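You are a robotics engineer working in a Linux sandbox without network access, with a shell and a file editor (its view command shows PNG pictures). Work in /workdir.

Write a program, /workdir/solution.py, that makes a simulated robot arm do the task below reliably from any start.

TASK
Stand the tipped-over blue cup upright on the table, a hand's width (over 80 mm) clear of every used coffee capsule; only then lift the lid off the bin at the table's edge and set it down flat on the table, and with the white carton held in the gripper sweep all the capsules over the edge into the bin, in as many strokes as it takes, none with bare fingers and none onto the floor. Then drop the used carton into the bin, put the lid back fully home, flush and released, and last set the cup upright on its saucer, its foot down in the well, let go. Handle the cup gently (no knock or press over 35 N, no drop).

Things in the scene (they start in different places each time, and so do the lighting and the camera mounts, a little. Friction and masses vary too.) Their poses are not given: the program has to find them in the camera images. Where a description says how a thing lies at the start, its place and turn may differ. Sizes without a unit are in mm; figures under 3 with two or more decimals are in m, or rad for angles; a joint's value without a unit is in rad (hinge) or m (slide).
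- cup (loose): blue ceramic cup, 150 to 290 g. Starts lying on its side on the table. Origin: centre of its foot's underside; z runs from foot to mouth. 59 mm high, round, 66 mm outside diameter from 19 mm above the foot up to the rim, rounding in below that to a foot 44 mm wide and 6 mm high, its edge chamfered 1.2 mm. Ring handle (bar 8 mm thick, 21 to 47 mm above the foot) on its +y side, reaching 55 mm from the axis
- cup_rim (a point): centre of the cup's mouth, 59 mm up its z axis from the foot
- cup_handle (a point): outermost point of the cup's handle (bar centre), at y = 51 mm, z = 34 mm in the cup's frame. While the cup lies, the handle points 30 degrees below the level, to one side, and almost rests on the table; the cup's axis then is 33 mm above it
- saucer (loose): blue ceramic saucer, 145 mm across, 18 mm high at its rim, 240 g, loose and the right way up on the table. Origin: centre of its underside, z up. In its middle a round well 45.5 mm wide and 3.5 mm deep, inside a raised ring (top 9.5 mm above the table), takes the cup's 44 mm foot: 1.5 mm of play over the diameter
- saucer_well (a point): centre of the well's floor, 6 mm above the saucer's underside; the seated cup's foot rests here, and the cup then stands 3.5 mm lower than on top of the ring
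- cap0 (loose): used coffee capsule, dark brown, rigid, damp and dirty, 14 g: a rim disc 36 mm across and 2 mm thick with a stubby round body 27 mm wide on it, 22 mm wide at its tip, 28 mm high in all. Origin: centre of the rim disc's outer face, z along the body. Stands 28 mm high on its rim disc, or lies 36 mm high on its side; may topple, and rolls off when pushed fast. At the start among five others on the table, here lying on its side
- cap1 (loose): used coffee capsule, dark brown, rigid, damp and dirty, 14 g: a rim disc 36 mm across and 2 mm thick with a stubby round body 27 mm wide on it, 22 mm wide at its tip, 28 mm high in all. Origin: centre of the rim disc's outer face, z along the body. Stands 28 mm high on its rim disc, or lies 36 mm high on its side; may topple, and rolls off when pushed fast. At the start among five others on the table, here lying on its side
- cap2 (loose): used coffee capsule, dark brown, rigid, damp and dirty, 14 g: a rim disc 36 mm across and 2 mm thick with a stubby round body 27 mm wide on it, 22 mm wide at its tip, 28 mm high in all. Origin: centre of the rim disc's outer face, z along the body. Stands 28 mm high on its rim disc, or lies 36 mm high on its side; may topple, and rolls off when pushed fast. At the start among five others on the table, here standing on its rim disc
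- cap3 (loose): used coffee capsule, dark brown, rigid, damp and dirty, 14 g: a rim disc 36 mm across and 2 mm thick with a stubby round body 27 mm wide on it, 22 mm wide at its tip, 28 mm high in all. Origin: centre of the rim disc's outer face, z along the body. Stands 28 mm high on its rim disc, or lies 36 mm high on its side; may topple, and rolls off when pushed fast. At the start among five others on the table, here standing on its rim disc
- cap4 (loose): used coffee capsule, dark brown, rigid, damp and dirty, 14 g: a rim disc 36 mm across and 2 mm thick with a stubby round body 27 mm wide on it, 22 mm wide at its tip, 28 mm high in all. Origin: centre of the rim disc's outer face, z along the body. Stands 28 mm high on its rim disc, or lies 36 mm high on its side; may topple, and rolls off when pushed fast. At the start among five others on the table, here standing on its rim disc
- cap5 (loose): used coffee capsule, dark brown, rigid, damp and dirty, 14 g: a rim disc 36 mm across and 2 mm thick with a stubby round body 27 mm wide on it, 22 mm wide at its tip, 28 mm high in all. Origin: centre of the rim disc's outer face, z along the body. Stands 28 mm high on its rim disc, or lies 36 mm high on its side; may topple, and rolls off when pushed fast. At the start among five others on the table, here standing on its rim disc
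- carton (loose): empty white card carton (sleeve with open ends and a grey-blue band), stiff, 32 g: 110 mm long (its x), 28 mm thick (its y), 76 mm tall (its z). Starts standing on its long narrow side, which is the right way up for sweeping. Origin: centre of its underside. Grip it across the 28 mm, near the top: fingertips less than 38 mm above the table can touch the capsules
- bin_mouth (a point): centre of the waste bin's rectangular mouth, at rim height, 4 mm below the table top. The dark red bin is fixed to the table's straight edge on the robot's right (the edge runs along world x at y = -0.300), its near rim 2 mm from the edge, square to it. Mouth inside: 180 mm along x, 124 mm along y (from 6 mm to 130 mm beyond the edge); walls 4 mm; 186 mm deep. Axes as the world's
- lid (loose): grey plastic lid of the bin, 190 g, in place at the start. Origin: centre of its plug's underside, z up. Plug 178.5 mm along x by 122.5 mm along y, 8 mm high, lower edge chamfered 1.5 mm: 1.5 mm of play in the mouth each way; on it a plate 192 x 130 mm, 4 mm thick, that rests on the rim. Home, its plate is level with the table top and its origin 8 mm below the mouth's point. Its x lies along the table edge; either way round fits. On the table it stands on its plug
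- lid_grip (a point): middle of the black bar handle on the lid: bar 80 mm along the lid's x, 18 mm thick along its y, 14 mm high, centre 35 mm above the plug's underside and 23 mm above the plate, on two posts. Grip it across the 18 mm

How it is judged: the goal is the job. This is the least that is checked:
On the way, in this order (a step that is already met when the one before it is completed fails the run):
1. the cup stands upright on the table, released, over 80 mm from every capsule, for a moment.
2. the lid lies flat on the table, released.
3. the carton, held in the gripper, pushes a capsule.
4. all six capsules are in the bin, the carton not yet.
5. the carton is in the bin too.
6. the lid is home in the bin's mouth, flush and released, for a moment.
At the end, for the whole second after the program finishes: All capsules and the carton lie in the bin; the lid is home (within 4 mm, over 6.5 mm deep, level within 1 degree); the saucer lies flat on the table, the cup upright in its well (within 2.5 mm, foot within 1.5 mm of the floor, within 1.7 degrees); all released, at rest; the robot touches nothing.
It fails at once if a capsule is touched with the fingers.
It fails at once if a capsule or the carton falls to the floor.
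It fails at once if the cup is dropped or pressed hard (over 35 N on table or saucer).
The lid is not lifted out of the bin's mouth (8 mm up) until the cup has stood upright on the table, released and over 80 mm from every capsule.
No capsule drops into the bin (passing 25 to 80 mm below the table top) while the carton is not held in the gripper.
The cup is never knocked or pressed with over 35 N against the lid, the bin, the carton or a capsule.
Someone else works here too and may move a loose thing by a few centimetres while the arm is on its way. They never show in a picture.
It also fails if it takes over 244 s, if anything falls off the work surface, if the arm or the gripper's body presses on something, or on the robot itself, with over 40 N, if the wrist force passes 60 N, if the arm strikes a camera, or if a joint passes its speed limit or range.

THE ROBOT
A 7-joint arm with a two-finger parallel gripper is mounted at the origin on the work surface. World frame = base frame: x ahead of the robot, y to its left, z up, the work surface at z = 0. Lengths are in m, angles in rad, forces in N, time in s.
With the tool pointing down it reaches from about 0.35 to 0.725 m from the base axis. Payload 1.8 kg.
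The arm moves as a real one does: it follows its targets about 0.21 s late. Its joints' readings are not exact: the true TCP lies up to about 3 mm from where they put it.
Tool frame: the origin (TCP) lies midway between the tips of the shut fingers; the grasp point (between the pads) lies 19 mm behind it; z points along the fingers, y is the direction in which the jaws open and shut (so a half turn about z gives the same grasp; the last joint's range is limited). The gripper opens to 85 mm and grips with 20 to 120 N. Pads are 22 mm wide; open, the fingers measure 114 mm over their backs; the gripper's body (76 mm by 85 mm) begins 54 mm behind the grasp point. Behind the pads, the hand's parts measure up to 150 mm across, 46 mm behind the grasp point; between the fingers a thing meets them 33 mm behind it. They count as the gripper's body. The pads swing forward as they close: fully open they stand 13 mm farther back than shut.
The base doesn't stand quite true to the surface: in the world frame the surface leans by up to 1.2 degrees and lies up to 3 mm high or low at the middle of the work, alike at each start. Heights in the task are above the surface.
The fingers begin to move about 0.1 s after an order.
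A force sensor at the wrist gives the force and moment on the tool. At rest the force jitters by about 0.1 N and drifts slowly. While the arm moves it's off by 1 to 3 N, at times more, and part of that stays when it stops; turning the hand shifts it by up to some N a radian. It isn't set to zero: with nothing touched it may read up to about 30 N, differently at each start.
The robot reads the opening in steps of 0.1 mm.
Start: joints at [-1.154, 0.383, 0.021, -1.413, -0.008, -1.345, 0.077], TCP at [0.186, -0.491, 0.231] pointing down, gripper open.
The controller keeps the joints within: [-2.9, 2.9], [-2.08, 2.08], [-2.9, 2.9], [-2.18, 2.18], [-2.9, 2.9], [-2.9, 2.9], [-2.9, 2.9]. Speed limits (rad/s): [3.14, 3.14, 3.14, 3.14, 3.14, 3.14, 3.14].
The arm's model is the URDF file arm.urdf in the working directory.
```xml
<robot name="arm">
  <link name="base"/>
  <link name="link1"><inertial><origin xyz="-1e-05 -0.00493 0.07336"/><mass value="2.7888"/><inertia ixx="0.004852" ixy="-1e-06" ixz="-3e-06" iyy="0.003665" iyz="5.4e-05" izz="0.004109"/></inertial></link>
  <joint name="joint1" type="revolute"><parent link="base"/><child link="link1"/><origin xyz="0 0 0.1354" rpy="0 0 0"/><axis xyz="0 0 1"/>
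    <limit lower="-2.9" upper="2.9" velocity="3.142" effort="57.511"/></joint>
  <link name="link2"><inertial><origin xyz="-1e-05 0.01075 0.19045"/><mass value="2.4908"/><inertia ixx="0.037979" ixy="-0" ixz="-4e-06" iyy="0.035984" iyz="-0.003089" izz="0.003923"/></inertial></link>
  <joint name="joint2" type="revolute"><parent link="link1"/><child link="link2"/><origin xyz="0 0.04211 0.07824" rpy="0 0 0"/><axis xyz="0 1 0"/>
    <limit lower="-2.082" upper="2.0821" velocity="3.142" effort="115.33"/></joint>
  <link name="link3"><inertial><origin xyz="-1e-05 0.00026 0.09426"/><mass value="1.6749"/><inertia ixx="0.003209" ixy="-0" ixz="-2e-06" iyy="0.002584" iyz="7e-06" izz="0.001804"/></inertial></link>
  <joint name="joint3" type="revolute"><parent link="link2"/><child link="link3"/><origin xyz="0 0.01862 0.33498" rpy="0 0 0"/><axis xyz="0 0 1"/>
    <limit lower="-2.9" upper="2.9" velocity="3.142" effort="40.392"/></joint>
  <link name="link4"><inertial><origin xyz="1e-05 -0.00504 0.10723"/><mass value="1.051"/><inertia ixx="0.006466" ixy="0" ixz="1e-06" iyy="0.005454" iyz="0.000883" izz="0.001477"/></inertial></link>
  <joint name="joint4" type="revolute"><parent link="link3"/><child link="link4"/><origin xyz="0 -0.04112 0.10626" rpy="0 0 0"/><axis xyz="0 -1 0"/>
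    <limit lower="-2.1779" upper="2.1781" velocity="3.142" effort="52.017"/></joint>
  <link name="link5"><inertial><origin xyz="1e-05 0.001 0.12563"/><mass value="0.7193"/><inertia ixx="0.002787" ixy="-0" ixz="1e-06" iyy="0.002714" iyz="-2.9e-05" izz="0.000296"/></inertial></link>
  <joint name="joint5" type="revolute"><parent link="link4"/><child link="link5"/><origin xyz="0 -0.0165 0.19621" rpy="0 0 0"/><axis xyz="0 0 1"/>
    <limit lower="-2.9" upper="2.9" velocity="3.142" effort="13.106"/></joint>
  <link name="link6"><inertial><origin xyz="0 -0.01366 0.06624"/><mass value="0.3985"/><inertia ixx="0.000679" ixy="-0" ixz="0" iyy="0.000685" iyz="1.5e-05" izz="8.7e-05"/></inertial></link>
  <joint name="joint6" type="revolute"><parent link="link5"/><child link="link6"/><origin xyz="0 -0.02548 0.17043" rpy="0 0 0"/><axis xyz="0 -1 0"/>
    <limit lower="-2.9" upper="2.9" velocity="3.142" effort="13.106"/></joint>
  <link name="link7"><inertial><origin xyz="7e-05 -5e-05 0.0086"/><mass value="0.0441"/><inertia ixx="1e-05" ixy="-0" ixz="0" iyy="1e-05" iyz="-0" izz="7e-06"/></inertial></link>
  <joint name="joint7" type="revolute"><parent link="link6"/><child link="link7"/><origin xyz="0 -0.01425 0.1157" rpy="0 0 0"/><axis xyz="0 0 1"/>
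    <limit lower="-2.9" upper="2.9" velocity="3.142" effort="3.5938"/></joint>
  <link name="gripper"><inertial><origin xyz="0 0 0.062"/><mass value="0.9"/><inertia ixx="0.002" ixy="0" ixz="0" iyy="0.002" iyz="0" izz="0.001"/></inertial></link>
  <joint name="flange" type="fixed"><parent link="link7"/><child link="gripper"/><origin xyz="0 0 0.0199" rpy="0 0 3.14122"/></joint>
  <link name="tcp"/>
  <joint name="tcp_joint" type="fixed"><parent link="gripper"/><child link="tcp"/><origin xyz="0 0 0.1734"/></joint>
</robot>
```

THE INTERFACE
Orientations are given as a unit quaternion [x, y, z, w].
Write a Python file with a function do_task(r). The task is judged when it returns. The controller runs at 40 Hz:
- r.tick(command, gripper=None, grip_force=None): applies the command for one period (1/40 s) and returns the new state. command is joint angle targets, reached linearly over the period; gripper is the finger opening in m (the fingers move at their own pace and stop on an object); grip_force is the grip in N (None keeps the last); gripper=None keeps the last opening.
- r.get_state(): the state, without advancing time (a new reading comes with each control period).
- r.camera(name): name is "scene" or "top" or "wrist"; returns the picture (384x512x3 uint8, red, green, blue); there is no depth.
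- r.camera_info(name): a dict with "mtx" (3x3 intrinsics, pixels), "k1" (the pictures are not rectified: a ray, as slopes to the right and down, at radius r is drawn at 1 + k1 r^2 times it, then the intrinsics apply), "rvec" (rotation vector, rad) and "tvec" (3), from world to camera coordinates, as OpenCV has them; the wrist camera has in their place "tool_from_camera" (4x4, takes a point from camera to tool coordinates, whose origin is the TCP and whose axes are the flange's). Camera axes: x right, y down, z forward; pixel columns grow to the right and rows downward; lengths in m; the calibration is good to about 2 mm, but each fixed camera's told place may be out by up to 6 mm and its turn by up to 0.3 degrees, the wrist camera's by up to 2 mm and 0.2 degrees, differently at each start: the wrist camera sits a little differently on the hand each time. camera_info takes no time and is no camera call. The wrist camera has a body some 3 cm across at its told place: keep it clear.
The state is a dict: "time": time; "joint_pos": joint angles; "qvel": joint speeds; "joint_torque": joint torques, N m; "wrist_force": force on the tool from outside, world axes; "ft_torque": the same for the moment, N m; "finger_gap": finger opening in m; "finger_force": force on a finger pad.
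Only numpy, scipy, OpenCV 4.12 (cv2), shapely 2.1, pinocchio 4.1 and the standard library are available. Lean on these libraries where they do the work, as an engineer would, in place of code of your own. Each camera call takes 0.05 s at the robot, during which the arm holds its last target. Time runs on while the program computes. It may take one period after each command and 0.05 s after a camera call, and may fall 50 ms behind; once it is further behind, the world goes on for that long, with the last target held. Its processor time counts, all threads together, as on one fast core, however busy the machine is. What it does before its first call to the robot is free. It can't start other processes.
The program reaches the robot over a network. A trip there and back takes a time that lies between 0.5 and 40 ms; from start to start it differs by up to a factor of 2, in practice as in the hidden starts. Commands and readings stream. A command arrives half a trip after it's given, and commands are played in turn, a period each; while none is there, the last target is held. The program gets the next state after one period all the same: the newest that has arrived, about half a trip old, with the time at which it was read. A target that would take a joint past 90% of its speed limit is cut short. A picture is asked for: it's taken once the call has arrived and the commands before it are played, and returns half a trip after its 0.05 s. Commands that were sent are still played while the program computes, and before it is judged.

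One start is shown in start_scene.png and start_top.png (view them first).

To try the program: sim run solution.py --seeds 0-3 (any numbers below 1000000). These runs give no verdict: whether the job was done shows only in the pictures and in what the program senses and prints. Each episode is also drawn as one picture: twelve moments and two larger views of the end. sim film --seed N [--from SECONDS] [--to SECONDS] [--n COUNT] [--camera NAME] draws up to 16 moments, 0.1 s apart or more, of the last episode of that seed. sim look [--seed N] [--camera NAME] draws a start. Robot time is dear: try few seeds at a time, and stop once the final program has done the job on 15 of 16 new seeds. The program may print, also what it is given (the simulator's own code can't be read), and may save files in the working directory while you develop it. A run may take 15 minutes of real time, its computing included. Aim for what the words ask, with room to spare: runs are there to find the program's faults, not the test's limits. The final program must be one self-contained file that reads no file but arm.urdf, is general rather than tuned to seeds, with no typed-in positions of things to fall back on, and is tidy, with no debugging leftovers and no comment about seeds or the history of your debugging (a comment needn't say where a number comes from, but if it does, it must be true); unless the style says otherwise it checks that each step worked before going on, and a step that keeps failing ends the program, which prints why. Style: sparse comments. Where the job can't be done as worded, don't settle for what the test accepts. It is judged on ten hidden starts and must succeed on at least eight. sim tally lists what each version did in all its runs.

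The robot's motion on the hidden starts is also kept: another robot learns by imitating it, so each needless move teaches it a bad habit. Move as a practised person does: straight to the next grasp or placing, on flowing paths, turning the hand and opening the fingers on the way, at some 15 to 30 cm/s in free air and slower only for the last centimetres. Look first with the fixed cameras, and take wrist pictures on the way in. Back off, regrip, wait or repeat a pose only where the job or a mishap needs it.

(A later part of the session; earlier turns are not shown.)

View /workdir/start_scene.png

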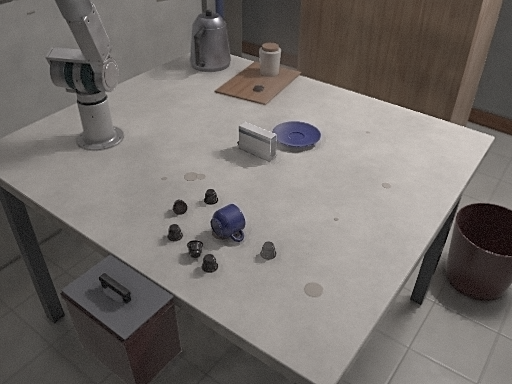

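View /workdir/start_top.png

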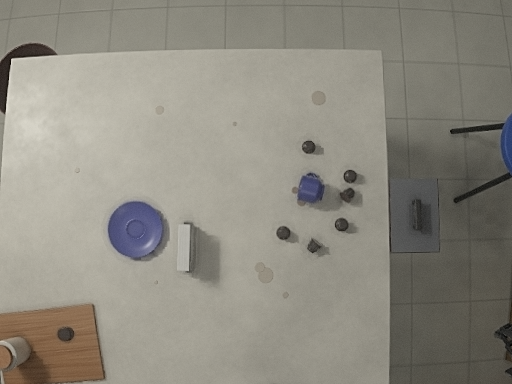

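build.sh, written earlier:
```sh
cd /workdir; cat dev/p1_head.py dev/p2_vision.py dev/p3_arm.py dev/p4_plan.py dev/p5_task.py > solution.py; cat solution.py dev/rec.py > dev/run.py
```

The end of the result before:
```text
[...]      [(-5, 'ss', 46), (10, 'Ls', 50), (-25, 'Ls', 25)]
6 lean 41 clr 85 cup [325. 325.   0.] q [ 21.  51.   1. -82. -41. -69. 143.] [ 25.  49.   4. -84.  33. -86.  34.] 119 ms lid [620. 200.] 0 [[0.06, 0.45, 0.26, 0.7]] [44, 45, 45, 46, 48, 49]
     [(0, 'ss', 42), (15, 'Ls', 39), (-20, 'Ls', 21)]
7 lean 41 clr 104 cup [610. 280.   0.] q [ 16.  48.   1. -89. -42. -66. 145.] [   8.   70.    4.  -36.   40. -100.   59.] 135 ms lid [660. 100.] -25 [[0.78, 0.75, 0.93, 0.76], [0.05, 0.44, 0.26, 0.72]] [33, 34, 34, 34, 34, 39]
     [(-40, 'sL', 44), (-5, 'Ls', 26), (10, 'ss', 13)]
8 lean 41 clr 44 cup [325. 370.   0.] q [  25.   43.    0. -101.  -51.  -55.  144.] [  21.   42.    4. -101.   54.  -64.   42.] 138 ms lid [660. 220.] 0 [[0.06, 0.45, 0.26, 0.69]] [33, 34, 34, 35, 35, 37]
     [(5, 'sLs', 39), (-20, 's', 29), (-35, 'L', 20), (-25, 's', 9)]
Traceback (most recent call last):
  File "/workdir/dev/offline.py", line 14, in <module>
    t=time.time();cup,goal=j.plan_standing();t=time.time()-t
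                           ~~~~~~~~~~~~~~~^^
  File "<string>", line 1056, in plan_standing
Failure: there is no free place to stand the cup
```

```bash
cd /workdir; cat > dev/dbg.py <<'E'
src=open("dev/offline.py").read().split("for k in")[0];exec(src)
for k in (9,5,3):
  j=Job(Fake(pickle.load(open(f"data/start{k}.pkl","rb"))));a=j.arm
  ar=j.obstacles("carton","clutter");g=lying_grasp(j.cup,ar);a.plan(Way(g))
  while a.path:a.advance()
  np.set_printoptions(precision=2)
  ih=inv(g)@j.cup;tic=inv(ih)
  z=j.sweep_zone();fx=j.obstacles("saucer","carton","clutter");ls=choose_lid_spot(j.home,z,fx);print(k,"lid",ls[:2,3],"carton",j.carton[:2,3],"saucer",j.saucer[:2,3])
  sp=cup_spots(j.cup,j.saucer,j.obstacles("capsules")[0],z,fx+[Obstacle(footprint(ls,LID_PLATE),.01)])
  un=np.arctan2(g[1,1],g[0,1])-np.arctan2(tic[1,1],tic[0,1])
  for s in sp[:9]:
    o=[]
    for y in range(-150,181,30):
      goal=flat(*s,0,un+np.radians(y))@tic;o.append(f"{y}:{hand_clearance(goal,fx)*1e3:.0f}/{a.kinematics.travel([g,at_height(goal,.15),goal],a.q):.1f}")
    print(s,*o)
E
python3 dev/dbg.py
```

```text
9 lid [0.66 0.16] carton [0.46 0.18] saucer [0.4  0.28]
[0.55 0.31] -150:43/inf -120:58/inf -90:60/inf -60:38/inf -30:25/inf 0:26/inf 30:25/inf 60:18/inf 90:18/inf 120:-28/inf 150:16/inf 180:25/inf
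[0.59 0.31] -150:75/inf -120:94/inf -90:98/inf -60:77/inf -30:65/inf 0:59/inf 30:37/inf 60:18/inf 90:7/inf 120:-16/inf 150:53/inf 180:55/inf
[0.64 0.31] -150:113/inf -120:134/inf -90:140/inf -60:119/inf -30:108/inf 0:96/inf 30:60/inf 60:25/inf 90:1/inf 120:29/inf 150:82/inf 180:95/inf
[0.54 0.35] -150:39/inf -120:60/inf -90:73/inf -60:50/inf -30:31/inf 0:25/inf 30:31/inf 60:18/inf 90:18/inf 120:1/inf 150:4/inf 180:25/inf
[0.58 0.35] -150:80/inf -120:103/inf -90:106/inf -60:83/inf -30:66/inf 0:61/inf 30:57/inf 60:18/inf 90:18/inf 120:-8/inf 150:48/inf 180:64/inf
[0.49 0.4 ] -150:22/inf -120:37/inf -90:59/inf -60:63/inf -30:41/inf 0:24/inf 30:20/inf 60:28/inf 90:18/inf 120:18/inf 150:20/inf 180:20/inf
[0.54 0.4 ] -150:54/inf -120:73/inf -90:96/inf -60:83/inf -30:62/inf 0:48/inf 30:46/inf 60:34/inf 90:18/inf 120:18/inf 150:29/inf 180:46/inf
[0.58 0.4 ] -150:92/inf -120:112/inf -90:135/inf -60:111/inf -30:90/inf 0:81/inf 30:72/inf 60:37/inf 90:18/inf 120:33/inf 150:63/inf 180:82/inf
[0.46 0.43] -150:28/inf -120:37/inf -90:57/inf -60:79/inf -30:61/inf 0:40/inf 30:29/inf 60:31/inf 90:24/inf 120:18/inf 150:18/inf 180:34/inf
5 lid [0.64 0.22] carton [0.41 0.22] saucer [0.49 0.38]
[0.34 0.31] -150:30/inf -120:38/inf -90:51/inf -60:35/inf -30:15/inf 0:9/inf 30:-16/2.9 60:-11/2.6 90:6/2.6 120:15/2.7 150:18/3.0 180:37/inf
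[0.3  0.28] -150:74/inf -120:86/inf -90:62/inf -60:42/inf -30:23/inf 0:15/inf 30:0/inf 60:-13/2.7 90:-28/2.6 120:16/2.7 150:22/2.9 180:52/inf
[0.34 0.35] -150:22/inf -120:36/inf -90:58/inf -60:64/inf -30:42/inf 0:22/inf 30:-28/2.8 60:-28/2.5 90:18/2.5 120:18/2.7 150:24/3.0 180:21/inf
[0.3  0.32] -150:66/inf -120:78/inf -90:90/inf -60:75/inf -30:54/inf 0:47/inf 30:-6/3.0 60:-28/2.6 90:2/2.6 120:18/2.7 150:30/2.9 180:59/inf
[0.34 0.4 ] -150:29/inf -120:49/inf -90:71/inf -60:52/inf -30:31/inf 0:20/inf 30:5/2.8 60:10/2.4 90:18/2.5 120:18/2.8 150:24/3.1 180:20/inf
[0.3  0.37] -150:61/inf -120:80/inf -90:103/inf -60:99/inf -30:77/inf 0:61/inf 30:7/3.0 60:2/2.6 90:18/2.5 120:18/2.7 150:51/2.9 180:58/inf
[0.35 0.44] -150:40/inf -120:33/inf -90:60/inf -60:38/inf -30:22/inf 0:21/inf 30:31/2.6 60:18/2.4 90:18/2.5 120:30/2.9 150:20/inf 180:23/inf
[0.25 0.32] -150:80/inf -120:121/inf -90:124/inf -60:105/inf -30:85/inf 0:78/inf 30:35/inf 60:-8/2.7 90:26/2.6 120:24/2.7 150:59/2.8 180:97/inf
[0.3  0.41] -150:31/inf -120:37/inf -90:115/inf -60:92/inf -30:71/inf 0:62/inf 30:44/2.9 60:28/2.5 90:18/2.5 120:23/2.7 150:57/3.0 180:62/inf
3 lid [0.66 0.18] carton [0.46 0.21] saucer [0.54 0.37]
[0.4  0.31] -150:22/inf -120:-14/inf -90:44/inf -60:37/inf -30:16/inf 0:8/inf 30:-23/2.8 60:-12/2.5 90:-2/2.5 120:8/2.8 150:18/3.0 180:30/inf
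[0.35 0.28] -150:7/inf -120:2/inf -90:63/inf -60:43/inf -30:24/inf 0:14/inf 30:1/3.0 60:-10/2.6 90:-28/2.6 120:14/2.7 150:18/2.9 180:45/inf
[0.32 0.25] -150:4/inf -120:28/inf -90:79/inf -60:55/inf -30:37/inf 0:16/inf 30:19/3.1 60:-5/2.7 90:-27/2.6 120:-3/2.7 150:22/2.9 180:42/inf
[0.39 0.35] -150:25/inf -120:-47/inf -90:4/inf -60:71/inf -30:49/inf 0:31/inf 30:-17/2.8 60:-28/2.5 90:18/2.5 120:18/2.7 150:21/3.0 180:27/inf
[0.35 0.32] -150:4/inf -120:-42/inf -90:29/inf -60:77/inf -30:57/inf 0:48/inf 30:-4/2.9 60:-28/2.5 90:-11/2.5 120:18/2.7 150:21/2.9 180:52/inf
[0.31 0.29] -150:-40/inf -120:-19/inf -90:53/inf -60:87/inf -30:71/inf 0:54/inf 30:39/inf 60:-25/2.7 90:-13/2.6 120:24/2.7 150:37/2.8 180:50/inf
[0.39 0.4 ] -150:33/inf -120:-44/inf -90:-41/inf -60:46/inf -30:40/inf 0:27/inf 30:18/2.7 60:1/2.4 90:18/2.5 120:18/2.8 150:32/3.2 180:26/inf
[0.34 0.37] -150:-5/inf -120:-47/inf -90:-18/inf -60:42/inf -30:61/inf 0:69/inf 30:24/3.0 60:5/2.5 90:18/2.5 120:18/2.7 150:45/2.9 180:40/inf
[0.31 0.34] -150:-39/inf -120:-47/inf -90:8/inf -60:58/inf -30:78/inf 0:89/inf 30:39/3.1 60:1/2.6 90:21/2.5 120:19/2.6 150:49/2.9 180:37/inf
```

```bash
cd /workdir; sed -i 's/for k in (9,5,3):/for k in (9,):/; s/  np.set_printoptions(precision=2)/  np.set_printoptions(precision=2);print(j.cup,np.degrees(a.q))/; s/sp\[:9\]/sp[:1]/' dev/dbg.py; python3 dev/dbg.py; cat >> dev/vt.py <<'E'
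E
cat > dev/cupm.py <<'E'
import sys;sys.path.insert(0,"dev")
from vt import *
SH=[(a,s) for a in range(0,360,15) for s in(1,-1)]
for k in range(len(glob.glob("data/start*.pkl"))):
    d=pickle.load(open(f"data/start{k}.pkl","rb"));top=fixed(d["top_info"],d["top"][0]);sc=fixed(d["scene_info"],d["scene"][0])
    top.projection=top.projection@shift(y=edge_error(top))
    b=nearest_blob(top,.03,None,(.002,.009));P=[shift(*b[0])@lying_cup(0,0,np.radians(a),s) for a,s in SH]
    A,B=match_cup(top,P)[0],match_cup(sc,P)[0];o=np.argsort(-(A+B))[:5]
    print(k,[(SH[i],round(A[i]*100),round(B[i]*100)) for i in o])
E
python3 dev/cupm.py
```

```text
[[-0.42  0.72  0.55  0.59]
 [-0.28  0.48 -0.83 -0.01]
 [-0.87 -0.5   0.    0.03]
 [ 0.    0.    0.    1.  ]] [  -1.95   80.5   -59.11  -39.38   80.29 -115.09  165.01]
9 lid [0.66 0.16] carton [0.46 0.18] saucer [0.4  0.28]
[0.55 0.31] -150:43/inf -120:58/inf -90:60/inf -60:38/inf -30:25/inf 0:26/inf 30:25/inf 60:18/inf 90:18/inf 120:-28/inf 150:16/inf 180:25/inf
0 [((60, -1), 94, 83), ((75, -1), 94, 82), ((255, 1), 92, 81), ((240, 1), 91, 81), ((270, 1), 92, 79)]
1 [((105, -1), 94, 84), ((120, -1), 91, 83), ((285, 1), 91, 82), ((90, -1), 91, 81), ((300, 1), 92, 80)]
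2 [((60, -1), 94, 83), ((240, 1), 90, 81), ((45, -1), 91, 81), ((75, -1), 91, 80), ((255, 1), 91, 80)]
3 [((75, -1), 94, 82), ((60, -1), 93, 81), ((255, 1), 91, 81), ((270, 1), 92, 81), ((90, -1), 91, 81)]
4 [((90, -1), 93, 82), ((270, 1), 91, 83), ((285, 1), 91, 81), ((75, -1), 92, 80), ((315, -1), 91, 81)]
5 [((75, -1), 93, 80), ((255, 1), 90, 83), ((270, 1), 91, 81), ((90, -1), 91, 78), ((180, 1), 90, 80)]
6 [((90, -1), 92, 89), ((75, -1), 92, 88), ((270, 1), 90, 89), ((255, 1), 89, 89), ((285, 1), 90, 87)]
7 [((75, -1), 92, 85), ((90, -1), 91, 83), ((270, 1), 90, 82), ((255, 1), 88, 83), ((60, -1), 89, 82)]
8 [((105, -1), 94, 90), ((90, -1), 93, 89), ((285, 1), 91, 89), ((300, 1), 91, 88), ((120, -1), 90, 88)]
9 [((105, -1), 94, 85), ((300, 1), 93, 87), ((120, -1), 94, 86), ((285, 1), 91, 88), ((315, 1), 93, 84)]
```

```bash
cd /workdir; python3 - <<'E'
s=open("dev/p2_vision.py").read()
s=s.replace('''    scores, offsets = [], []
''','''    table, cup = np.percentile(patch, (25, 93))
    patch = cv2.GaussianBlur(np.clip((patch - table) / (cup - table + 1), 0.45, 0.75).astype(np.float32), (5, 5), 0.8)
    scores, offsets = [], []
''')
s=s.replace('''        _, peak, _, cell = cv2.minMaxLoc(cv2.matchTemplate(patch, drawn, cv2.TM_CCOEFF_NORMED))
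''','''        match = cv2.matchTemplate(patch, cv2.GaussianBlur(drawn, (5, 5), 0.8), cv2.TM_CCOEFF_NORMED)
        _, peak, _, cell = cv2.minMaxLoc(cv2.resize(match, None, fx=3, fy=3, interpolation=cv2.INTER_LANCZOS4))
''').replace("(np.array(cell) - play) / zoom","((np.array(cell) - 1) / 3 - play) / zoom")
open("dev/p2_vision.py","w").write(s)
E
sed -i 's/round(A\[i\]\*100),round(B\[i\]\*100)/round(A[i]*1000),round(B[i]*1000)/; s/o=np.argsort(-(A+B))\[:5\]/o=np.argsort(-(A+B));o=[o[0]]+[i for i in o if SH[i][1]!=SH[o[0]][1] or 40<abs(SH[i][0]-SH[o[0]][0])<320][:2]/' dev/cupm.py; python3 dev/cupm.py; sim run dev/dump.py --seeds 10-29 | grep -c ran
```

```text
0 [((60, -1), 979, 886), ((255, 1), 952, 878), ((240, 1), 933, 876)]
1 [((105, -1), 980, 936), ((285, 1), 939, 911), ((300, 1), 943, 905)]
2 [((60, -1), 988, 855), ((240, 1), 937, 853), ((255, 1), 957, 832)]
3 [((75, -1), 988, 859), ((255, 1), 957, 877), ((270, 1), 959, 861)]
4 [((270, 1), 950, 858), ((90, -1), 986, 819), ((75, -1), 969, 807)]
5 [((270, 1), 954, 852), ((75, -1), 981, 823), ((90, -1), 964, 812)]
6 [((90, -1), 978, 929), ((270, 1), 945, 946), ((255, 1), 918, 950)]
7 [((75, -1), 978, 857), ((270, 1), 947, 844), ((255, 1), 927, 852)]
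8 [((105, -1), 975, 941), ((285, 1), 952, 946), ((270, 1), 927, 951)]
9 [((120, -1), 973, 908), ((300, 1), 962, 913), ((315, 1), 957, 901)]
20
```

```bash
cd /workdir; python3 - <<'E'
s=open("dev/p2_vision.py").read()
s=s.replace("    best = np.argmax(sum(scores for scores, _ in matches))","    best = np.argmin(sum(np.log(1.005 - scores) for scores, _ in matches))")
s=s.replace('''    odd = ((np.abs(red - blue) > 0.4 * grey) | (grey < 0.4 * np.median(grey))).astype(np.uint8)
    odd = cv2.morphologyEx(odd & top.from_above(top.clear, plane, half, step), cv2.MORPH_OPEN, disc(1.5))
''','''    tint = (red - blue) / (grey + 1)
    tint = np.abs(tint - np.median(tint))
    glaring, coloured = (tint > 0.45) | (grey < 0.4 * np.median(grey)), tint > 0.18
    odd = sum(cv2.morphologyEx(mask * top.from_above(top.clear, plane, half, step), cv2.MORPH_OPEN, disc(size))
              for mask, size in ((glaring, 1.5), (coloured, 5.5)))
''').replace("Outlines of the strongly coloured or very dark things on the table.","Outlines of the dark or coloured things on the table; small faint patches are stains.")
open("dev/p2_vision.py","w").write(s)
s=open("dev/p4_plan.py").read().replace("-0.143, 0.028)","-0.143, 0.024)");open("dev/p4_plan.py","w").write(s)
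s=open("dev/p5_task.py").read().replace("for back in (0, 0.04)) > 0.025","for back in (0, 0.04)) > 0.02").replace("range(-75, 126, 25)","range(-75, 151, 25)");open("dev/p5_task.py","w").write(s)
s=open("dev/cupm.py").read().replace("o=np.argsort(-(A+B))","C=np.log(1.005-A)+np.log(1.005-B);o=np.argsort(C)").replace("round(B[i]*1000))","round(B[i]*1000),round(float(C[i]-C[o[0]]),2))").replace("[:2]\n","[:1]\n");open("dev/cupm.py","w").write(s)
s=open("dev/offline.py").read().replace('"q",np.degrees(q0),np.degrees(a.q)','"q",np.degrees(q0)[4:]').replace("for g in j.clutter.geoms]","for g in j.clutter.geoms if g.bounds[1]<.6]").replace(",[round(c.shade*100) for c in j.capsules])",",round(j.capsules[-1].shade*100),end='')").replace(",round((time.time()-t)*1e3)));c=","));c=");open("dev/offline.py","w").write(s)
E
python3 dev/cupm.py; sh dev/build.sh; python3 dev/offline.py
```

```text
0 [((60, -1), 979, 886, 0.0), ((255, 1), 952, 878, 0.78)]
1 [((105, -1), 980, 936, 0.0), ((300, 1), 943, 905, 1.29)]
2 [((60, -1), 988, 855, 0.0), ((255, 1), 957, 832, 1.2)]
3 [((75, -1), 988, 859, 0.0), ((255, 1), 957, 877, 0.94)]
4 [((90, -1), 986, 819, 0.0), ((270, 1), 950, 858, 0.85)]
5 [((75, -1), 981, 823, 0.0), ((270, 1), 954, 852, 0.56)]
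6 [((90, -1), 978, 929, 0.0), ((270, 1), 945, 946, 0.54)]
7 [((75, -1), 978, 857, 0.0), ((270, 1), 947, 844, 0.85)]
8 [((105, -1), 975, 941, 0.0), ((285, 1), 952, 946, 0.48)]
9 [((105, -1), 986, 890, 0.0), ((300, 1), 962, 913, 0.58)]
10 [((75, -1), 981, 847, 0.0), ((255, 1), 948, 852, 0.84)]
11 [((75, -1), 984, 934, 0.0), ((255, 1), 953, 927, 1.01)]
12 [((60, -1), 981, 901, 0.0), ((240, 1), 951, 894, 0.87)]
13 [((90, -1), 981, 783, 0.0), ((270, 1), 935, 813, 0.91)]
14 [((75, -1), 952, 896, 0.0), ((255, 1), 921, 897, 0.46)]
15 [((90, -1), 982, 902, 0.0), ((285, 1), 958, 928, 0.44)]
16 [((105, -1), 976, 918, 0.0), ((285, 1), 960, 941, 0.14)]
17 [((75, -1), 991, 841, 0.0), ((270, 1), 953, 841, 1.36)]
18 [((75, -1), 987, 898, 0.0), ((255, 1), 957, 886, 1.11)]
19 [((75, -1), 983, 928, 0.0), ((255, 1), 956, 914, 0.98)]
20 [((90, -1), 987, 862, 0.0), ((285, 1), 955, 872, 0.94)]
21 [((75, -1), 976, 842, 0.0), ((270, 1), 958, 818, 0.62)]
22 [((75, -1), 985, 916, 0.0), ((255, 1), 945, 906, 1.2)]
23 [((90, -1), 973, 856, 0.0), ((270, 1), 942, 889, 0.43)]
24 [((105, -1), 983, 939, 0.0), ((300, 1), 954, 922, 1.07)]
25 [((90, -1), 985, 903, 0.0), ((270, 1), 952, 895, 1.05)]
26 [((75, -1), 979, 908, 0.0), ((255, 1), 952, 880, 0.96)]
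27 [((90, -1), 976, 905, 0.0), ((285, 1), 950, 923, 0.44)]
28 [((90, -1), 992, 924, 0.0), ((285, 1), 959, 895, 1.55)]
29 [((90, -1), 974, 802, 0.0), ((270, 1), 950, 837, 0.39)]
0 lean 41 clr 134 cup [565. 175.   0.] q [-37. -71. 149.] 110 ms lid [700.  20.] -25 [[0.08, 0.45, 0.25, 0.7]] 40     [(0, 'ss'), (-40, 'L'), (15, 'ssL')]
1 lean 41 clr 30 cup [370. 190.   0.] q [-55. -50. 140.] 97 ms lid [680. 200.] 0 [[0.09, 0.45, 0.25, 0.72]] 37     [(5, 'sLs'), (-35, 'sL'), (-100, 'L')]
2 lean 41 clr 126 cup [565. 235.   0.] q [-33. -81. 148.] 98 ms lid [700.  80.] -25 [[0.06, 0.45, 0.26, 0.7]] 41     [(-30, 'sL'), (-5, 'L'), (15, 'sss')]
3 lean 41 clr 101 cup [400. 310.   0.] q [-36. -74. 151.] 95 ms lid [660. 180.] -25 [[0.06, 0.45, 0.26, 0.73]] 37     [(-5, 'ss'), (5, 'sL'), (-25, 'Ls')]
4 lean 41 clr 121 cup [595. 250.   0.] q [-50. -55. 141.] 99 ms lid [660. 100.] 0 [[0.04, 0.45, 0.26, 0.74]] 43     [(15, 'sss'), (-40, 's'), (-25, 'L'), (-30, 'L')]
5 lean 41 clr 106 cup [340. 310.   0.] q [-38. -71. 150.] 106 ms lid [640. 220.] 0 [[0.08, 0.57, 0.24, 0.68]] 35     [(-5, 'ss'), (10, 'Ls'), (-25, 'Ls')]
6 lean 41 clr 85 cup [355. 295.   0.] q [-41. -69. 143.] 95 ms lid [620. 200.] 0 [[0.06, 0.45, 0.26, 0.7]] 50     [(0, 'ss'), (15, 'Ls'), (-20, 'Ls')]
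7 lean 41 clr 106 cup [610. 280.   0.] q [-41. -67. 146.] 102 ms lid [680. 100.] -25 [[0.05, 0.45, 0.26, 0.72]] 39     [(-40, 'sL'), (0, 'Ls'), (10, 'ss')]
8 lean 41 clr 44 cup [355. 235.   0.] q [-51. -55. 144.] 90 ms lid [660. 220.] 0 [[0.06, 0.45, 0.26, 0.69]] 37     [(5, 'sLs'), (-20, 's'), (-35, 'L'), (-25, 's')]
9 lean 41 clr 100 cup [550. 310.   0.] q [-60. -44. 138.] 132 ms lid [660. 160.] 0 [[0.1, 0.46, 0.19, 0.54]] 39     [(-30, 'ss'), (-25, 's'), (-5, 'L'), (10, 'sL')]
10 lean 41 clr 60 cup [340. 235.   0.] q [-36. -73. 150.] 130 ms lid [700. 120.] -25 [[0.06, 0.45, 0.25, 0.71]] 46     [(-30, 'ss'), (10, 's'), (-10, 'L'), (15, 'Ls')]
11 lean 41 clr 62 cup [400. 295.   0.] q [-37. -71. 150.] 99 ms lid [680. 140.] -25 [[0.07, 0.45, 0.26, 0.7]] 38     [(10, 'sss'), (-15, 'Ls'), (-35, 'L')]
12 lean 41 clr 81 cup [520. 220.   0.] q [-32. -80. 151.] 117 ms lid [700.  60.] -50 [[0.06, 0.45, 0.26, 0.74]] 36     [(-50, 'sL'), (-10, 's'), (15, 'ss'), (0, 'L')]
13 lean 41 clr 103 cup [340. 235.   0.] q [-45. -63. 142.] 96 ms lid [680. 200.] -25 [[0.05, 0.45, 0.25, 0.7]] 43     [(-5, 'sLs'), (-20, 'L'), (-35, 'ss')]
14 lean 41 clr 125 cup [535. 400.   0.] q [-36. -78. 146.] 108 ms lid [640. 240.] -25 [[0.04, 0.45, 0.26, 0.73]] 45     [(-20, 'Ls'), (15, 's'), (10, 'ss'), (-5, 'L')]
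15 lean 41 clr 16 cup [415. 265.   0.] q [-48. -58. 146.] 69 ms lid [680. 200.] -25 [[0.09, 0.45, 0.26, 0.75]] 37     [(20, 'sLs'), (-20, 'sLs')]
16 lean 41 clr 176 cup [655. 115.   0.] q [-58. -46. 142.] 78 ms lid [480.  80.] 0 [[0.03, 0.45, 0.26, 0.7]] 37     [(0, 'ssL'), (-35, 'L'), (-55, 'L'), (-40, 'L')]
17 lean 41 clr 147 cup [550. 205.   0.] q [-44. -62. 144.] 95 ms lid [680.  60.] 0 [[0.05, 0.45, 0.23, 0.68]] 47     [(-30, 'ss'), (20, 's'), (-5, 'L'), (20, 'sL')]
18 lean 41 clr 122 cup [535. 265.   0.] q [-38. -73. 145.] 86 ms lid [660. 120.] -25 [[0.04, 0.44, 0.26, 0.73]] 38     [(-45, 'sL'), (0, 'sss'), (-15, 'L')]
19 lean 41 clr 70 cup [685. 160.   0.] q [-36. -75. 148.] 66 ms lid [280. 300.] 0 [[0.08, 0.45, 0.26, 0.7]] 43     [(-30, 'ss'), (5, 'Ls'), (5, 'sL')]
20 lean 41 clr 109 cup [640. 235.   0.] q [-53. -51. 147.] 141 ms lid [660.  80.] 0 [[0.06, 0.45, 0.26, 0.7]] 55     [(-20, 'Ls'), (5, 'L'), (30, 's'), (35, 'ss')]
21 lean 41 clr 83 cup [550. 190.   0.] q [-37. -74. 146.] 131 ms lid [700. 100.] -25 [[0.1, 0.46, 0.26, 0.69]] 42     [(30, 'ss'), (-20, 'Ls'), (0, 'L'), (10, 's')]
22 lean 33 clr 2 cup [340. 250.   0.] q [-32. -67. 148.] 67 ms lid [680. 220.] -25 [[0.04, 0.45, 0.26, 0.72]] 41     [(-15, 'Ls'), (20, 'Ls'), (20, 'ss')]
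23 lean 41 clr 78 cup [610. 265.   0.] q [-47. -59. 143.] 79 ms lid [660. 120.] 0 [[0.05, 0.44, 0.26, 0.72]] 45     [(-20, 'Ls'), (5, 'ss'), (-45, 'L'), (-35, 's')]
24 lean 41 clr 100 cup [385. 265.   0.] q [-60. -45. 140.] 90 ms lid [620. 140.] 0 [[0.08, 0.46, 0.26, 0.73]] 37     [(-20, 'ss'), (-30, 'ss'), (15, 'L'), (15, 'L')]
25 lean 41 clr 76 cup [385. 190.   0.] q [-53. -51. 147.] 119 ms lid [660.  60.] -25 [[0.05, 0.44, 0.24, 0.73]] 50     [(-5, 'Ls'), (25, 'sss'), (-30, 'L')]
26 lean 41 clr 140 cup [610. 265.   0.] q [-39. -69. 148.] 111 ms lid [680.  80.] -25 [[0.04, 0.45, 0.26, 0.72]] 39     [(-35, 'sL'), (-5, 's'), (20, 'sLs')]
27 lean 41 clr 53 cup [670. 235.   0.] q [-50. -56. 145.] 110 ms lid [320. 260.] -50 [[0.04, 0.45, 0.25, 0.72]] 40     [(-20, 'Ls'), (10, 'Ls'), (-30, 'ss')]
28 lean 41 clr 35 cup [640. 250.   0.] q [-43. -65. 147.] 67 ms lid [320. 260.] 25 [[0.06, 0.45, 0.26, 0.74]] 41     [(-20, 'ss'), (10, 'Ls'), (-5, 's'), (10, 'L')]
29 lean 41 clr 112 cup [580. 355.   0.] q [-43. -66. 144.] 75 ms lid [620. 200.] 0 [[0.09, 0.45, 0.26, 0.74]] 39     [(-20, 'sL'), (-25, 's'), (10, 'sLs')]
```

```bash
cd /workdir; python3 - <<'E'
s=open("dev/p2_vision.py").read()
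s=s.replace("sum(np.log(1.005 - scores) for scores, _ in matches)","sum(np.log(1.005 - scores) / rank for rank, (scores, _) in enumerate(matches, 1))")
open("dev/p2_vision.py","w").write(s)
s=open("dev/p4_plan.py").read().replace("(40, 36, 32)","(40, 35, 30)").replace("> 0.015), grasps[-1]","> 0.025), grasps[-1]").replace("0.047","0.045");open("dev/p4_plan.py","w").write(s)
E
sh dev/build.sh; sim run dev/run.py --seeds 2,5,6,22 | cut -c1-170
```

```text
seed 2: ran (56.4 s, 0.09 s of it while the program computed)
  peaks (forces smoothed over 0.04 s; joint_speed as a share of its limit): {'wrist_N': 10.74, 'joint_speed': 0.49}; upsets: ['carton was moved 19 mm at 6.5 s']
  printed:
    data/run_333.036.pkl
       0.0 v1 s locate_cup [578.5 -87.2  33. ] -28.8 (185ms) m=0.73
       0.0 v1 s locate_saucer [428.3 303.5  -0.4] -0.0 (12ms) m=1.0
       0.0 v1 s find_carton [448.3 137.2  -0.1] 17.2 (155ms) m=1.0
       0.0 v1 s find_lid_on_bin [ 552.1 -368.   -12. ] 0.0 (28ms) m=0.94
       0.0 v1 s find_capsules 611,-173/33 495,-133/33 683,-99L/33 465,-51/34 489,19/34 563,-147L/41 569,-85L/65 575,-121L/65 (32ms) 
       2.7 v2 w locate_cup [571.1 -84.7  29.9] -28.7 (50ms) m=0.85
       3.0 v3 w locate_cup [570.8 -85.4  29.5] -28.6 (40ms) m=0.9
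       3.8 v3 w choose_lid_spot [700.  80.   0.] -25.0 (32ms) 
       3.8 v3 w plan_standing [565. 235.   0.] -6.6 (65ms) 
       4.1 v3 w finish_grip True (21ms) gap=65.3 f=31
       7.9 v3 w touch_down 1.54 (225ms) dF=[-0.7 -0.8  5.4]
      11.1 v4 w track_lid [ 540.  -368.4  -13.6] -0.2 (84ms) m=0.89
      11.4 v5 w track_lid [ 539.9 -368.5  -14. ] -0.3 (16ms) m=0.85
      12.0 v6 w measure_in_hand [-11.6   0.5  25.1] 0.0 (19ms) m=0.81
      12.0 v7 t locate_cup [559.4 236.1  -0. ] -6.6 (40ms) m=0.86
      12.0 v7 t track_carton [453.1 127.4  -0.1] 17.0 (8ms) m=1.0
      12.0 v7 t locate_saucer [416.2 302.9  -0.4] 0.0 (8ms) m=1.0
      12.0 v7 t find_capsules 598,-174/32 482,-136/33 670,-100L/33 476,16/34 454,-52/34 550,-148L/40 554,198L/59 388,234L/60 536,220L/64 536,176L/65 416,228L/65 (40ms) 
      12.0 v7 t choose_lid_spot [680.  80.   0.] -25.0 (71ms) 
      12.3 v7 t finish_grip True (10ms) gap=16.9 f=53
      15.9 v7 t touch_down 0.81 (178ms) dF=[-0.3  0.9  4.6]
      17.8 v8 w track_carton [455.1 127.2  -2. ] 16.5 (12ms) m=0.92
      18.1 v9 w track_carton [455.6 127.   -2.9] 16.5 (52ms) m=0.59
      18.7 v10 t find_capsules 598,-174/33 482,-136/34 670,-100L/34 452,-52/34 476,16/36 548,-148L/41 (56ms) 
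      19.0 v10 t finish_grip True (14ms) gap=27.4 f=31
      19.0 v10 t plan_stroke h=-30 [687.7 -73.3] [ 536.2 -335.8] [0, 2] (30ms) 
      26.2 v11 t track_lid [679.3  79.2   0.6] -24.9 (20ms) m=0.94
      26.2 v11 t find_capsules 482,-136/33 476,16/34 454,-52/35 548,-148L/40 556,206L/56 382,240L/59 550,178L/61 408,228L/63 528,204L/65 (36ms) 
      26.2 v11 t plan_stroke h=-5 [ 568.7 -117.7] [ 551.5 -314.9] [3] (16ms) 
      31.4 v12 t track_lid [679.1  79.2   1.1] -24.8 (8ms) m=0.94
      31.4 v12 t find_capsules 482,-136/33 476,16/34 454,-52/35 542,216L/55 558,192L/57 382,238L/59 410,228L/63 536,174L/65 (48ms) 
      31.4 v12 t plan_stroke h=15 [441.8  40. ] [ 539.8 -325.9] [2, 0, 1] (24ms) 
      37.8 v13 t track_lid [679.1  79.2   1.6] -24.9 (8ms) m=0.93
      37.8 v13 t find_capsules 556,206L/55 386,234L/59 544,180L/61 414,228L/63 528,204L/64 (24ms) 
      41.3 v15 w track_lid [680.4  80.1  -2.6] -24.9 (12ms) m=0.87
      41.5 v16 w track_lid [680.1  80.   -2.7] -24.8 (16ms) m=0.89
      42.5 v16 w finish_grip True (15ms) gap=16.9 f=53
      42.5 v17 w measure_in_hand [-12.    0.2  20.6] -0.0 (20ms) m=0.64
      46.5 v17 w touch_down -0.27 (184ms) dF=[-1.6  1.9  9. ]
      46.5 v18 t locate_cup [559.5 236.1  -0. ] -6.6 (32ms) m=0.85
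      46.5 v18 t locate_saucer [416.1 302.7  -0.5] -0.0 (8ms) m=1.0
      49.7 v19 w locate_cup [563.  234.9  -1.1] -6.6 (44ms) m=0.87
      50.0 v20 w locate_cup [563.1 234.9  -1.8] -6.6 (32ms) m=0.84
      51.0 v20 w finish_grip True (13ms) gap=64.9 f=31
      51.0 v21 w measure_in_hand [-0.2 -0.1 24.8] 55.7 (16ms) m=0.91
      52.0 v22 w locate_saucer [417.6 301.2  -2.8] 0.0 (16ms) m=1.0
      52.5 v23 w locate_saucer [418.9 300.2  -2.7] -0.0 (20ms) m=1.0
      53.9 v23 w touch_down -0.04 (69ms) dF=[-1.7 -0.3  6.7]
seed 5: ran (65.32 s, 0.15 s of it while the program computed)
  peaks (forces smoothed over 0.04 s; joint_speed as a share of its limit): {'wrist_N': 12.98, 'joint_speed': 0.48}
  printed:
    data/run_339.768.pkl
       0.0 v1 s locate_cup [541.6   4.8  32.9] -11.0 (207ms) m=1.0
       0.0 v1 s locate_saucer [486.1 377.4  -1.3] -0.0 (12ms) m=1.0
       0.0 v1 s find_carton [407.7 218.9  -0. ] 35.4 (163ms) m=1.0
       0.0 v1 s find_lid_on_bin [ 488.9 -368.   -12. ] 0.0 (32ms) m=0.98
       0.0 v1 s find_capsules 480,-63/33 672,43/33 434,89/33 548,-63/34 436,-1L/35 610,-53L/35 (32ms) 
       2.9 v2 w locate_cup [541.3   4.4  31.5] -11.0 (32ms) m=0.94
       3.2 v3 w locate_cup [541.4   4.4  31.8] -10.7 (32ms) m=0.89
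       3.9 v3 w choose_lid_spot [640. 220.   0.] 0.0 (60ms) 
       3.9 v3 w plan_standing [340. 310.   0.] 86.3 (103ms) 
       4.3 v3 w finish_grip True (16ms) gap=65.3 f=31
       8.6 v3 w touch_down -0.16 (218ms) dF=[0.  0.8 4.4]
      12.2 v4 w track_lid [ 489.  -368.4  -14.1] -0.3 (20ms) m=0.91
      12.5 v5 w track_lid [ 489.3 -368.3  -15.5] -0.3 (20ms) m=0.85
      13.1 v6 w measure_in_hand [-12.5   1.3  27.2] 0.1 (14ms) m=0.82
      13.1 v7 t locate_cup [341.6 306.5  -0. ] 86.3 (32ms) m=0.82
      13.1 v7 t track_carton [408.3 218.3  -0. ] 35.5 (4ms) m=1.0
      13.1 v7 t locate_saucer [486.5 377.1  -1.2] -0.0 (8ms) m=1.0
      13.1 v7 t find_capsules 482,-64/33 674,42/33 436,88/33 548,-64/34 436,-2L/35 612,-54L/36 388,164L/63 (27ms) 
      13.1 v7 t choose_lid_spot [640. 220.   0.] 0.0 (56ms) 
      13.4 v7 t finish_grip True (11ms) gap=16.9 f=53
      17.5 v7 t touch_down 0.82 (202ms) dF=[-0.5  0.5  4. ]
      19.4 v8 w track_carton [407.7 219.6  -0.7] 35.3 (12ms) m=1.0
      19.7 v9 w track_carton [407.6 219.6  -1.2] 35.2 (16ms) m=0.95
      20.2 v10 t find_capsules 436,90/31 480,-62/32 674,42/34 548,-64/35 436,0L/35 612,-54L/37 (48ms) 
      20.6 v10 t finish_grip True (15ms) gap=27.4 f=31
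      20.6 v10 t plan_stroke h=-5 [515.4 -29.1] [ 490.3 -316.2] [1, 3] (36ms) 
      26.0 v11 t track_lid [641.4 217.9  -0.4] 0.0 (16ms) m=0.79
      26.0 v11 t find_capsules 436,88/33 674,42/33 436,-2L/35 612,-54L/36 (36ms) 
      26.0 v11 t plan_stroke h=10 [408.7 115.8] [ 485.5 -320.1] [2, 0] (23ms) 
      35.8 v12 t track_lid [641.6 218.1  -0.7] 0.1 (8ms) m=0.79
      35.8 v12 t find_capsules 674,42/33 612,-54L/36 (32ms) 
      35.8 v12 t plan_stroke h=-25 [667.4  80.1] [ 480.8 -320.1] [1, 0] (16ms) 
      45.5 v13 t track_lid [641.6 218.1  -1. ] 0.1 (8ms) m=0.71
      45.5 v13 t find_capsules [] (32ms) 
      49.5 v15 w track_lid [639.6 220.   -2.7] -0.1 (16ms) m=0.93
      49.8 v16 w track_lid [639.4 219.9  -4. ] -0.0 (12ms) m=0.81
      50.7 v16 w finish_grip True (14ms) gap=16.9 f=53
      50.7 v17 w measure_in_hand [-11.7   0.4  20.6] -0.1 (16ms) m=0.72
      55.2 v17 w touch_down -0.26 (183ms) dF=[-1.5  2.1  9.6]
      55.2 v18 t locate_cup [341.5 306.3  -0. ] 86.3 (24ms) m=0.79
      55.2 v18 t locate_saucer [486.5 377.   -1.2] -0.0 (7ms) m=1.0
      58.7 v19 w locate_cup [340.  308.3  -0.9] 86.3 (28ms) m=0.76
      59.0 v20 w locate_cup [339.8 308.4  -1.4] 86.3 (24ms) m=0.81
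      60.0 v20 w finish_grip True (14ms) gap=64.9 f=31
      60.0 v21 w measure_in_hand [-0.2  0.1 24.7] -55.5 (16ms) m=0.75
      61.0 v22 w locate_saucer [485.  377.6  -2.7] -0.0 (16ms) m=0.89
      61.5 v23 w locate_saucer [484.7 377.8  -2.4] -0.0 (24ms) m=1.0
      62.9 v23 w touch_down 0.01 (69ms) dF=[-0.8 -0.1  4.9]
seed 6: ran (62.33 s, 0.14 s of it while the program computed)
  peaks (forces smoothed over 0.04 s; joint_speed as a share of its limit): {'wrist_N': 11.43, 'joint_speed': 0.45}
  printed:
    data/run_330.957.pkl
       0.0 v1 s locate_cup [598.7 -17.1  33. ] -5.4 (209ms) m=1.0
       0.0 v1 s locate_saucer [475.4 382.3  -0.8] -0.0 (9ms) m=1.0
       0.0 v1 s find_carton [422.3 161.5  -0.1] 168.1 (159ms) m=1.0
       0.0 v1 s find_lid_on_bin [ 548.9 -368.   -12. ] 0.0 (28ms) m=0.84
       0.0 v1 s find_capsules 481,49/45 587,-91/45 701,23/46 513,-93/46 655,-81L/48 463,1L/49 639,13L/50 (32ms) 
       2.9 v2 w locate_cup [598.8 -16.3  31. ] -6.3 (40ms) m=0.96
       3.2 v3 w locate_cup [598.4 -16.4  32.4] -6.3 (36ms) m=0.94
       4.0 v3 w choose_lid_spot [620. 200.   0.] 0.0 (60ms) 
       4.0 v3 w plan_standing [355. 295.   0.] 15.7 (128ms) 
       4.3 v3 w finish_grip True (18ms) gap=65.1 f=32
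       8.0 v3 w touch_down 2.14 (168ms) dF=[ 0.6 -1.   5.4]
      11.5 v4 w track_lid [ 545.  -368.7  -13.2] -0.2 (16ms) m=0.96
      11.8 v5 w track_lid [ 544.6 -368.6  -11.9] -0.2 (24ms) m=0.85
      12.3 v6 w measure_in_hand [-12.4   1.2  23.1] 0.1 (20ms) m=0.83
      12.3 v7 t locate_cup [348.4 295.   -0. ] 15.7 (38ms) m=0.71
      12.3 v7 t track_carton [418.4 160.6  -0.3] 167.6 (8ms) m=1.0
      12.3 v7 t locate_saucer [471.3 381.5  -0.9] -0.0 (9ms) m=1.0
      12.3 v7 t find_capsules 509,-94/44 477,48/45 583,-92/46 697,22/46 651,-82L/50 459,0L/51 (41ms) 
      12.3 v7 t choose_lid_spot [620. 200.   0.] 0.0 (65ms) 
      12.7 v7 t finish_grip True (12ms) gap=16.9 f=53
      16.6 v7 t touch_down 0.79 (203ms) dF=[-0.5  0.6  5.3]
      18.5 v8 w track_carton [421.1 161.   -3. ] 168.1 (40ms) m=0.18
      18.8 v9 w track_carton [422.  161.5  -4.4] 167.8 (52ms) m=0.19
      19.4 v10 t find_capsules 477,48/45 697,24/45 511,-94/47 583,-92/47 651,-82L/50 457,0L/50 (59ms) 
      19.7 v10 t finish_grip True (16ms) gap=27.4 f=31
      19.7 v10 t plan_stroke h=0 [546.8 -60. ] [ 546.8 -312. ] [2, 3] (41ms) 
      24.5 v11 t track_lid [616.  199.6   0.6] 0.4 (16ms) m=0.64
      24.5 v11 t find_capsules 477,48/46 697,22/46 651,-82L/48 457,0L/52 (32ms) 
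      24.5 v11 t plan_stroke h=15 [437.9  70.7] [ 543.8 -324.6] [3, 0] (32ms) 
      33.6 v12 t track_lid [615.9 199.4   1.3] 0.3 (12ms) m=0.61
      33.6 v12 t find_capsules 697,22/46 651,-82L/49 (40ms) 
      33.6 v12 t plan_stroke h=-20 [694.9  56.7] [ 557.8 -319.9] [1, 0] (24ms) 
      42.7 v13 t track_lid [616.  199.4   1.9] 0.3 (8ms) m=0.61
      42.7 v13 t find_capsules [] (28ms) 
      46.5 v15 w track_lid [619.  199.2   0.3] 0.0 (12ms) m=0.91
      46.8 v16 w track_lid [619.4 199.6  -1.1] 0.0 (16ms) m=0.83
      47.7 v16 w finish_grip True (15ms) gap=16.9 f=53
      47.7 v17 w measure_in_hand [-11.9   0.4  20.6] -0.0 (15ms) m=0.71
      52.1 v17 w touch_down -0.24 (188ms) dF=[-2.   2.3  8.9]
      52.1 v18 t locate_cup [348.5 295.   -0. ] 15.7 (24ms) m=0.71
      52.1 v18 t locate_saucer [471.3 381.3  -1. ] -0.0 (4ms) m=1.0
      55.6 v19 w locate_cup [354.1 294.5   0.9] 15.7 (24ms) m=0.68
      55.9 v20 w locate_cup [354.1 295.1   1.6] 15.7 (24ms) m=0.93
      57.0 v20 w finish_grip True (13ms) gap=64.9 f=30
      57.0 v21 w measure_in_hand [-0.1  0.3 24.7] 55.7 (16ms) m=0.91
      57.9 v22 w locate_saucer [477.8 379.4  -0.4] 0.0 (28ms) m=1.0
      58.5 v23 w locate_saucer [477.2 379.5   0.1] 0.0 (16ms) m=1.0
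      59.9 v23 w touch_down -0.04 (57ms) dF=[-0.9 -0.4  4.9]
seed 22: ran (65.42 s, 0.17 s of it while the program computed)
  peaks (forces smoothed over 0.04 s; joint_speed as a share of its limit): {'wrist_N': 11.76, 'joint_speed': 0.51}
  printed:
    data/run_340.762.pkl
       0.0 v1 s locate_cup [600.9 -77.7  33. ] 17.0 (166ms) m=0.92
       0.0 v1 s locate_saucer [523.4 316.7  -0.6] 0.0 (8ms) m=1.0
       0.0 v1 s find_carton [428.3 151.1  -0.2] 27.0 (160ms) m=1.0
       0.0 v1 s find_lid_on_bin [ 532.6 -368.   -12. ] 0.0 (28ms) m=0.69
       0.0 v1 s find_capsules 681,-148/33 707,-16/33 549,-176/33 477,-126L/34 613,-158/34 463,-30L/37 565,-74L/64 (32ms) 
       2.8 v2 w locate_cup [599.8 -78.   30.5] 16.2 (40ms) m=0.92
       3.1 v3 w locate_cup [600.  -78.   30.6] 16.4 (58ms) m=0.94
       3.8 v3 w choose_lid_spot [620. 140.   0.] 0.0 (62ms) 
       3.8 v3 w plan_standing [385. 265.   0.] 63.4 (126ms) 
       4.2 v3 w finish_grip True (17ms) gap=65.3 f=31
       8.2 v3 w touch_down -0.15 (212ms) dF=[1.3 0.6 4.7]
      11.6 v4 w track_lid [ 530.2 -368.2  -13.9] -0.1 (16ms) m=0.86
      11.9 v5 w track_lid [ 530.5 -368.3  -15. ] -0.1 (20ms) m=0.85
      12.5 v6 w measure_in_hand [-12.3   1.1  26.2] 0.1 (22ms) m=0.81
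      12.5 v7 t locate_cup [379.8 263.8  -0. ] 63.4 (32ms) m=0.55
      12.5 v7 t track_carton [426.4 150.7  -0.4] 27.1 (8ms) m=1.0
      12.5 v7 t locate_saucer [521.7 316.6  -0.8] 0.0 (12ms) m=1.0
      12.5 v7 t find_capsules 547,-178/33 679,-148/33 705,-18/33 475,-126L/34 611,-158/34 461,-30L/37 369,240L/58 377,124L/63 (40ms) 
      12.5 v7 t choose_lid_spot [620. 140.   0.] 0.0 (88ms) 
      12.8 v7 t finish_grip True (16ms) gap=16.9 f=53
      16.5 v7 t touch_down 0.77 (192ms) dF=[-0.4  1.   3.9]
      18.3 v8 w track_carton [427.2 149.9  -2.4] 26.9 (12ms) m=0.96
      18.6 v9 w track_carton [426.8 149.6  -5.2] 26.9 (48ms) m=0.53
      19.2 v10 t find_capsules 679,-148/34 705,-18/34 547,-178/34 475,-126L/34 611,-158/34 461,-30L/37 (39ms) 
      19.6 v10 t finish_grip True (12ms) gap=27.4 f=31
      19.6 v10 t plan_stroke h=-20 [ 594.5 -118.1] [ 519.  -325.5] [2, 4] (39ms) 
      24.3 v11 t track_lid [620.7 140.5  -0.6] 0.0 (24ms) m=0.87
      24.3 v11 t find_capsules 705,-18L/33 679,-148/33 475,-126L/34 461,-30L/37 369,240L/57 341,234L/65 (44ms) 
      24.3 v11 t plan_stroke h=-30 [724.7   7.4] [ 534.6 -321.8] [0, 1] (60ms) 
      33.0 v12 t track_lid [621.  140.7  -1.2] 0.1 (16ms) m=0.87
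      33.0 v12 t find_capsules 475,-126L/34 461,-30L/37 367,240L/58 (40ms) 
      33.0 v12 t plan_stroke h=15 [466.3 -95.1] [ 525.5 -315.9] [0] (16ms) 
      38.7 v13 t track_lid [621.  140.7  -1.8] -0.0 (8ms) m=0.9
      38.7 v13 t find_capsules 461,-30L/37 369,240L/58 341,234L/65 (24ms) 
      38.7 v13 t plan_stroke h=15 [452.3   0.9] [ 537.2 -315.9] [0] (4ms) 
      46.4 v14 t track_lid [621.2 140.8  -2.3] 0.0 (12ms) m=0.87
      46.4 v14 t find_capsules 367,240L/58 (32ms) 
      50.0 v16 w track_lid [620.2 140.   -2.3] -0.0 (16ms) m=0.93
      50.2 v17 w track_lid [620.3 140.2  -2.6] 0.0 (20ms) m=0.86
      51.2 v17 w finish_grip True (16ms) gap=16.9 f=53
      51.2 v18 w measure_in_hand [-12.   -0.4  20.6] -0.0 (20ms) m=0.76
      55.3 v18 w touch_down -0.27 (196ms) dF=[-1.9  2.2  8.7]
      55.4 v19 t locate_cup [380.  263.7  -0. ] 63.4 (32ms) m=0.6
      55.4 v19 t locate_saucer [521.6 316.4  -0.8] 0.0 (8ms) m=1.0
      58.7 v20 w locate_cup [382.5 264.   -1.5] 63.4 (40ms) m=0.92
      59.0 v21 w locate_cup [382.  263.1  -0.6] 63.4 (27ms) m=0.89
      60.0 v21 w finish_grip True (12ms) gap=64.9 f=31
      60.0 v22 w measure_in_hand [-0.3  0.2 24.7] -55.5 (20ms) m=0.91
      61.0 v23 w locate_saucer [524.3 315.6  -2.3] 0.0 (15ms) m=0.91
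      61.6 v24 w locate_saucer [522.  314.3  -2. ] 0.0 (26ms) m=1.0
      63.0 v24 w touch_down 0.02 (73ms) dF=[-0.8  0.1  5.4]
seed 2 drawn, picture: /workdir/pics/film_40_2.png
seed 5 drawn, picture: /workdir/pics/film_40_5.png
seed 6 drawn, picture: /workdir/pics/film_40_6.png
seed 22 drawn, picture: /workdir/pics/film_40_22.png
4 run
```

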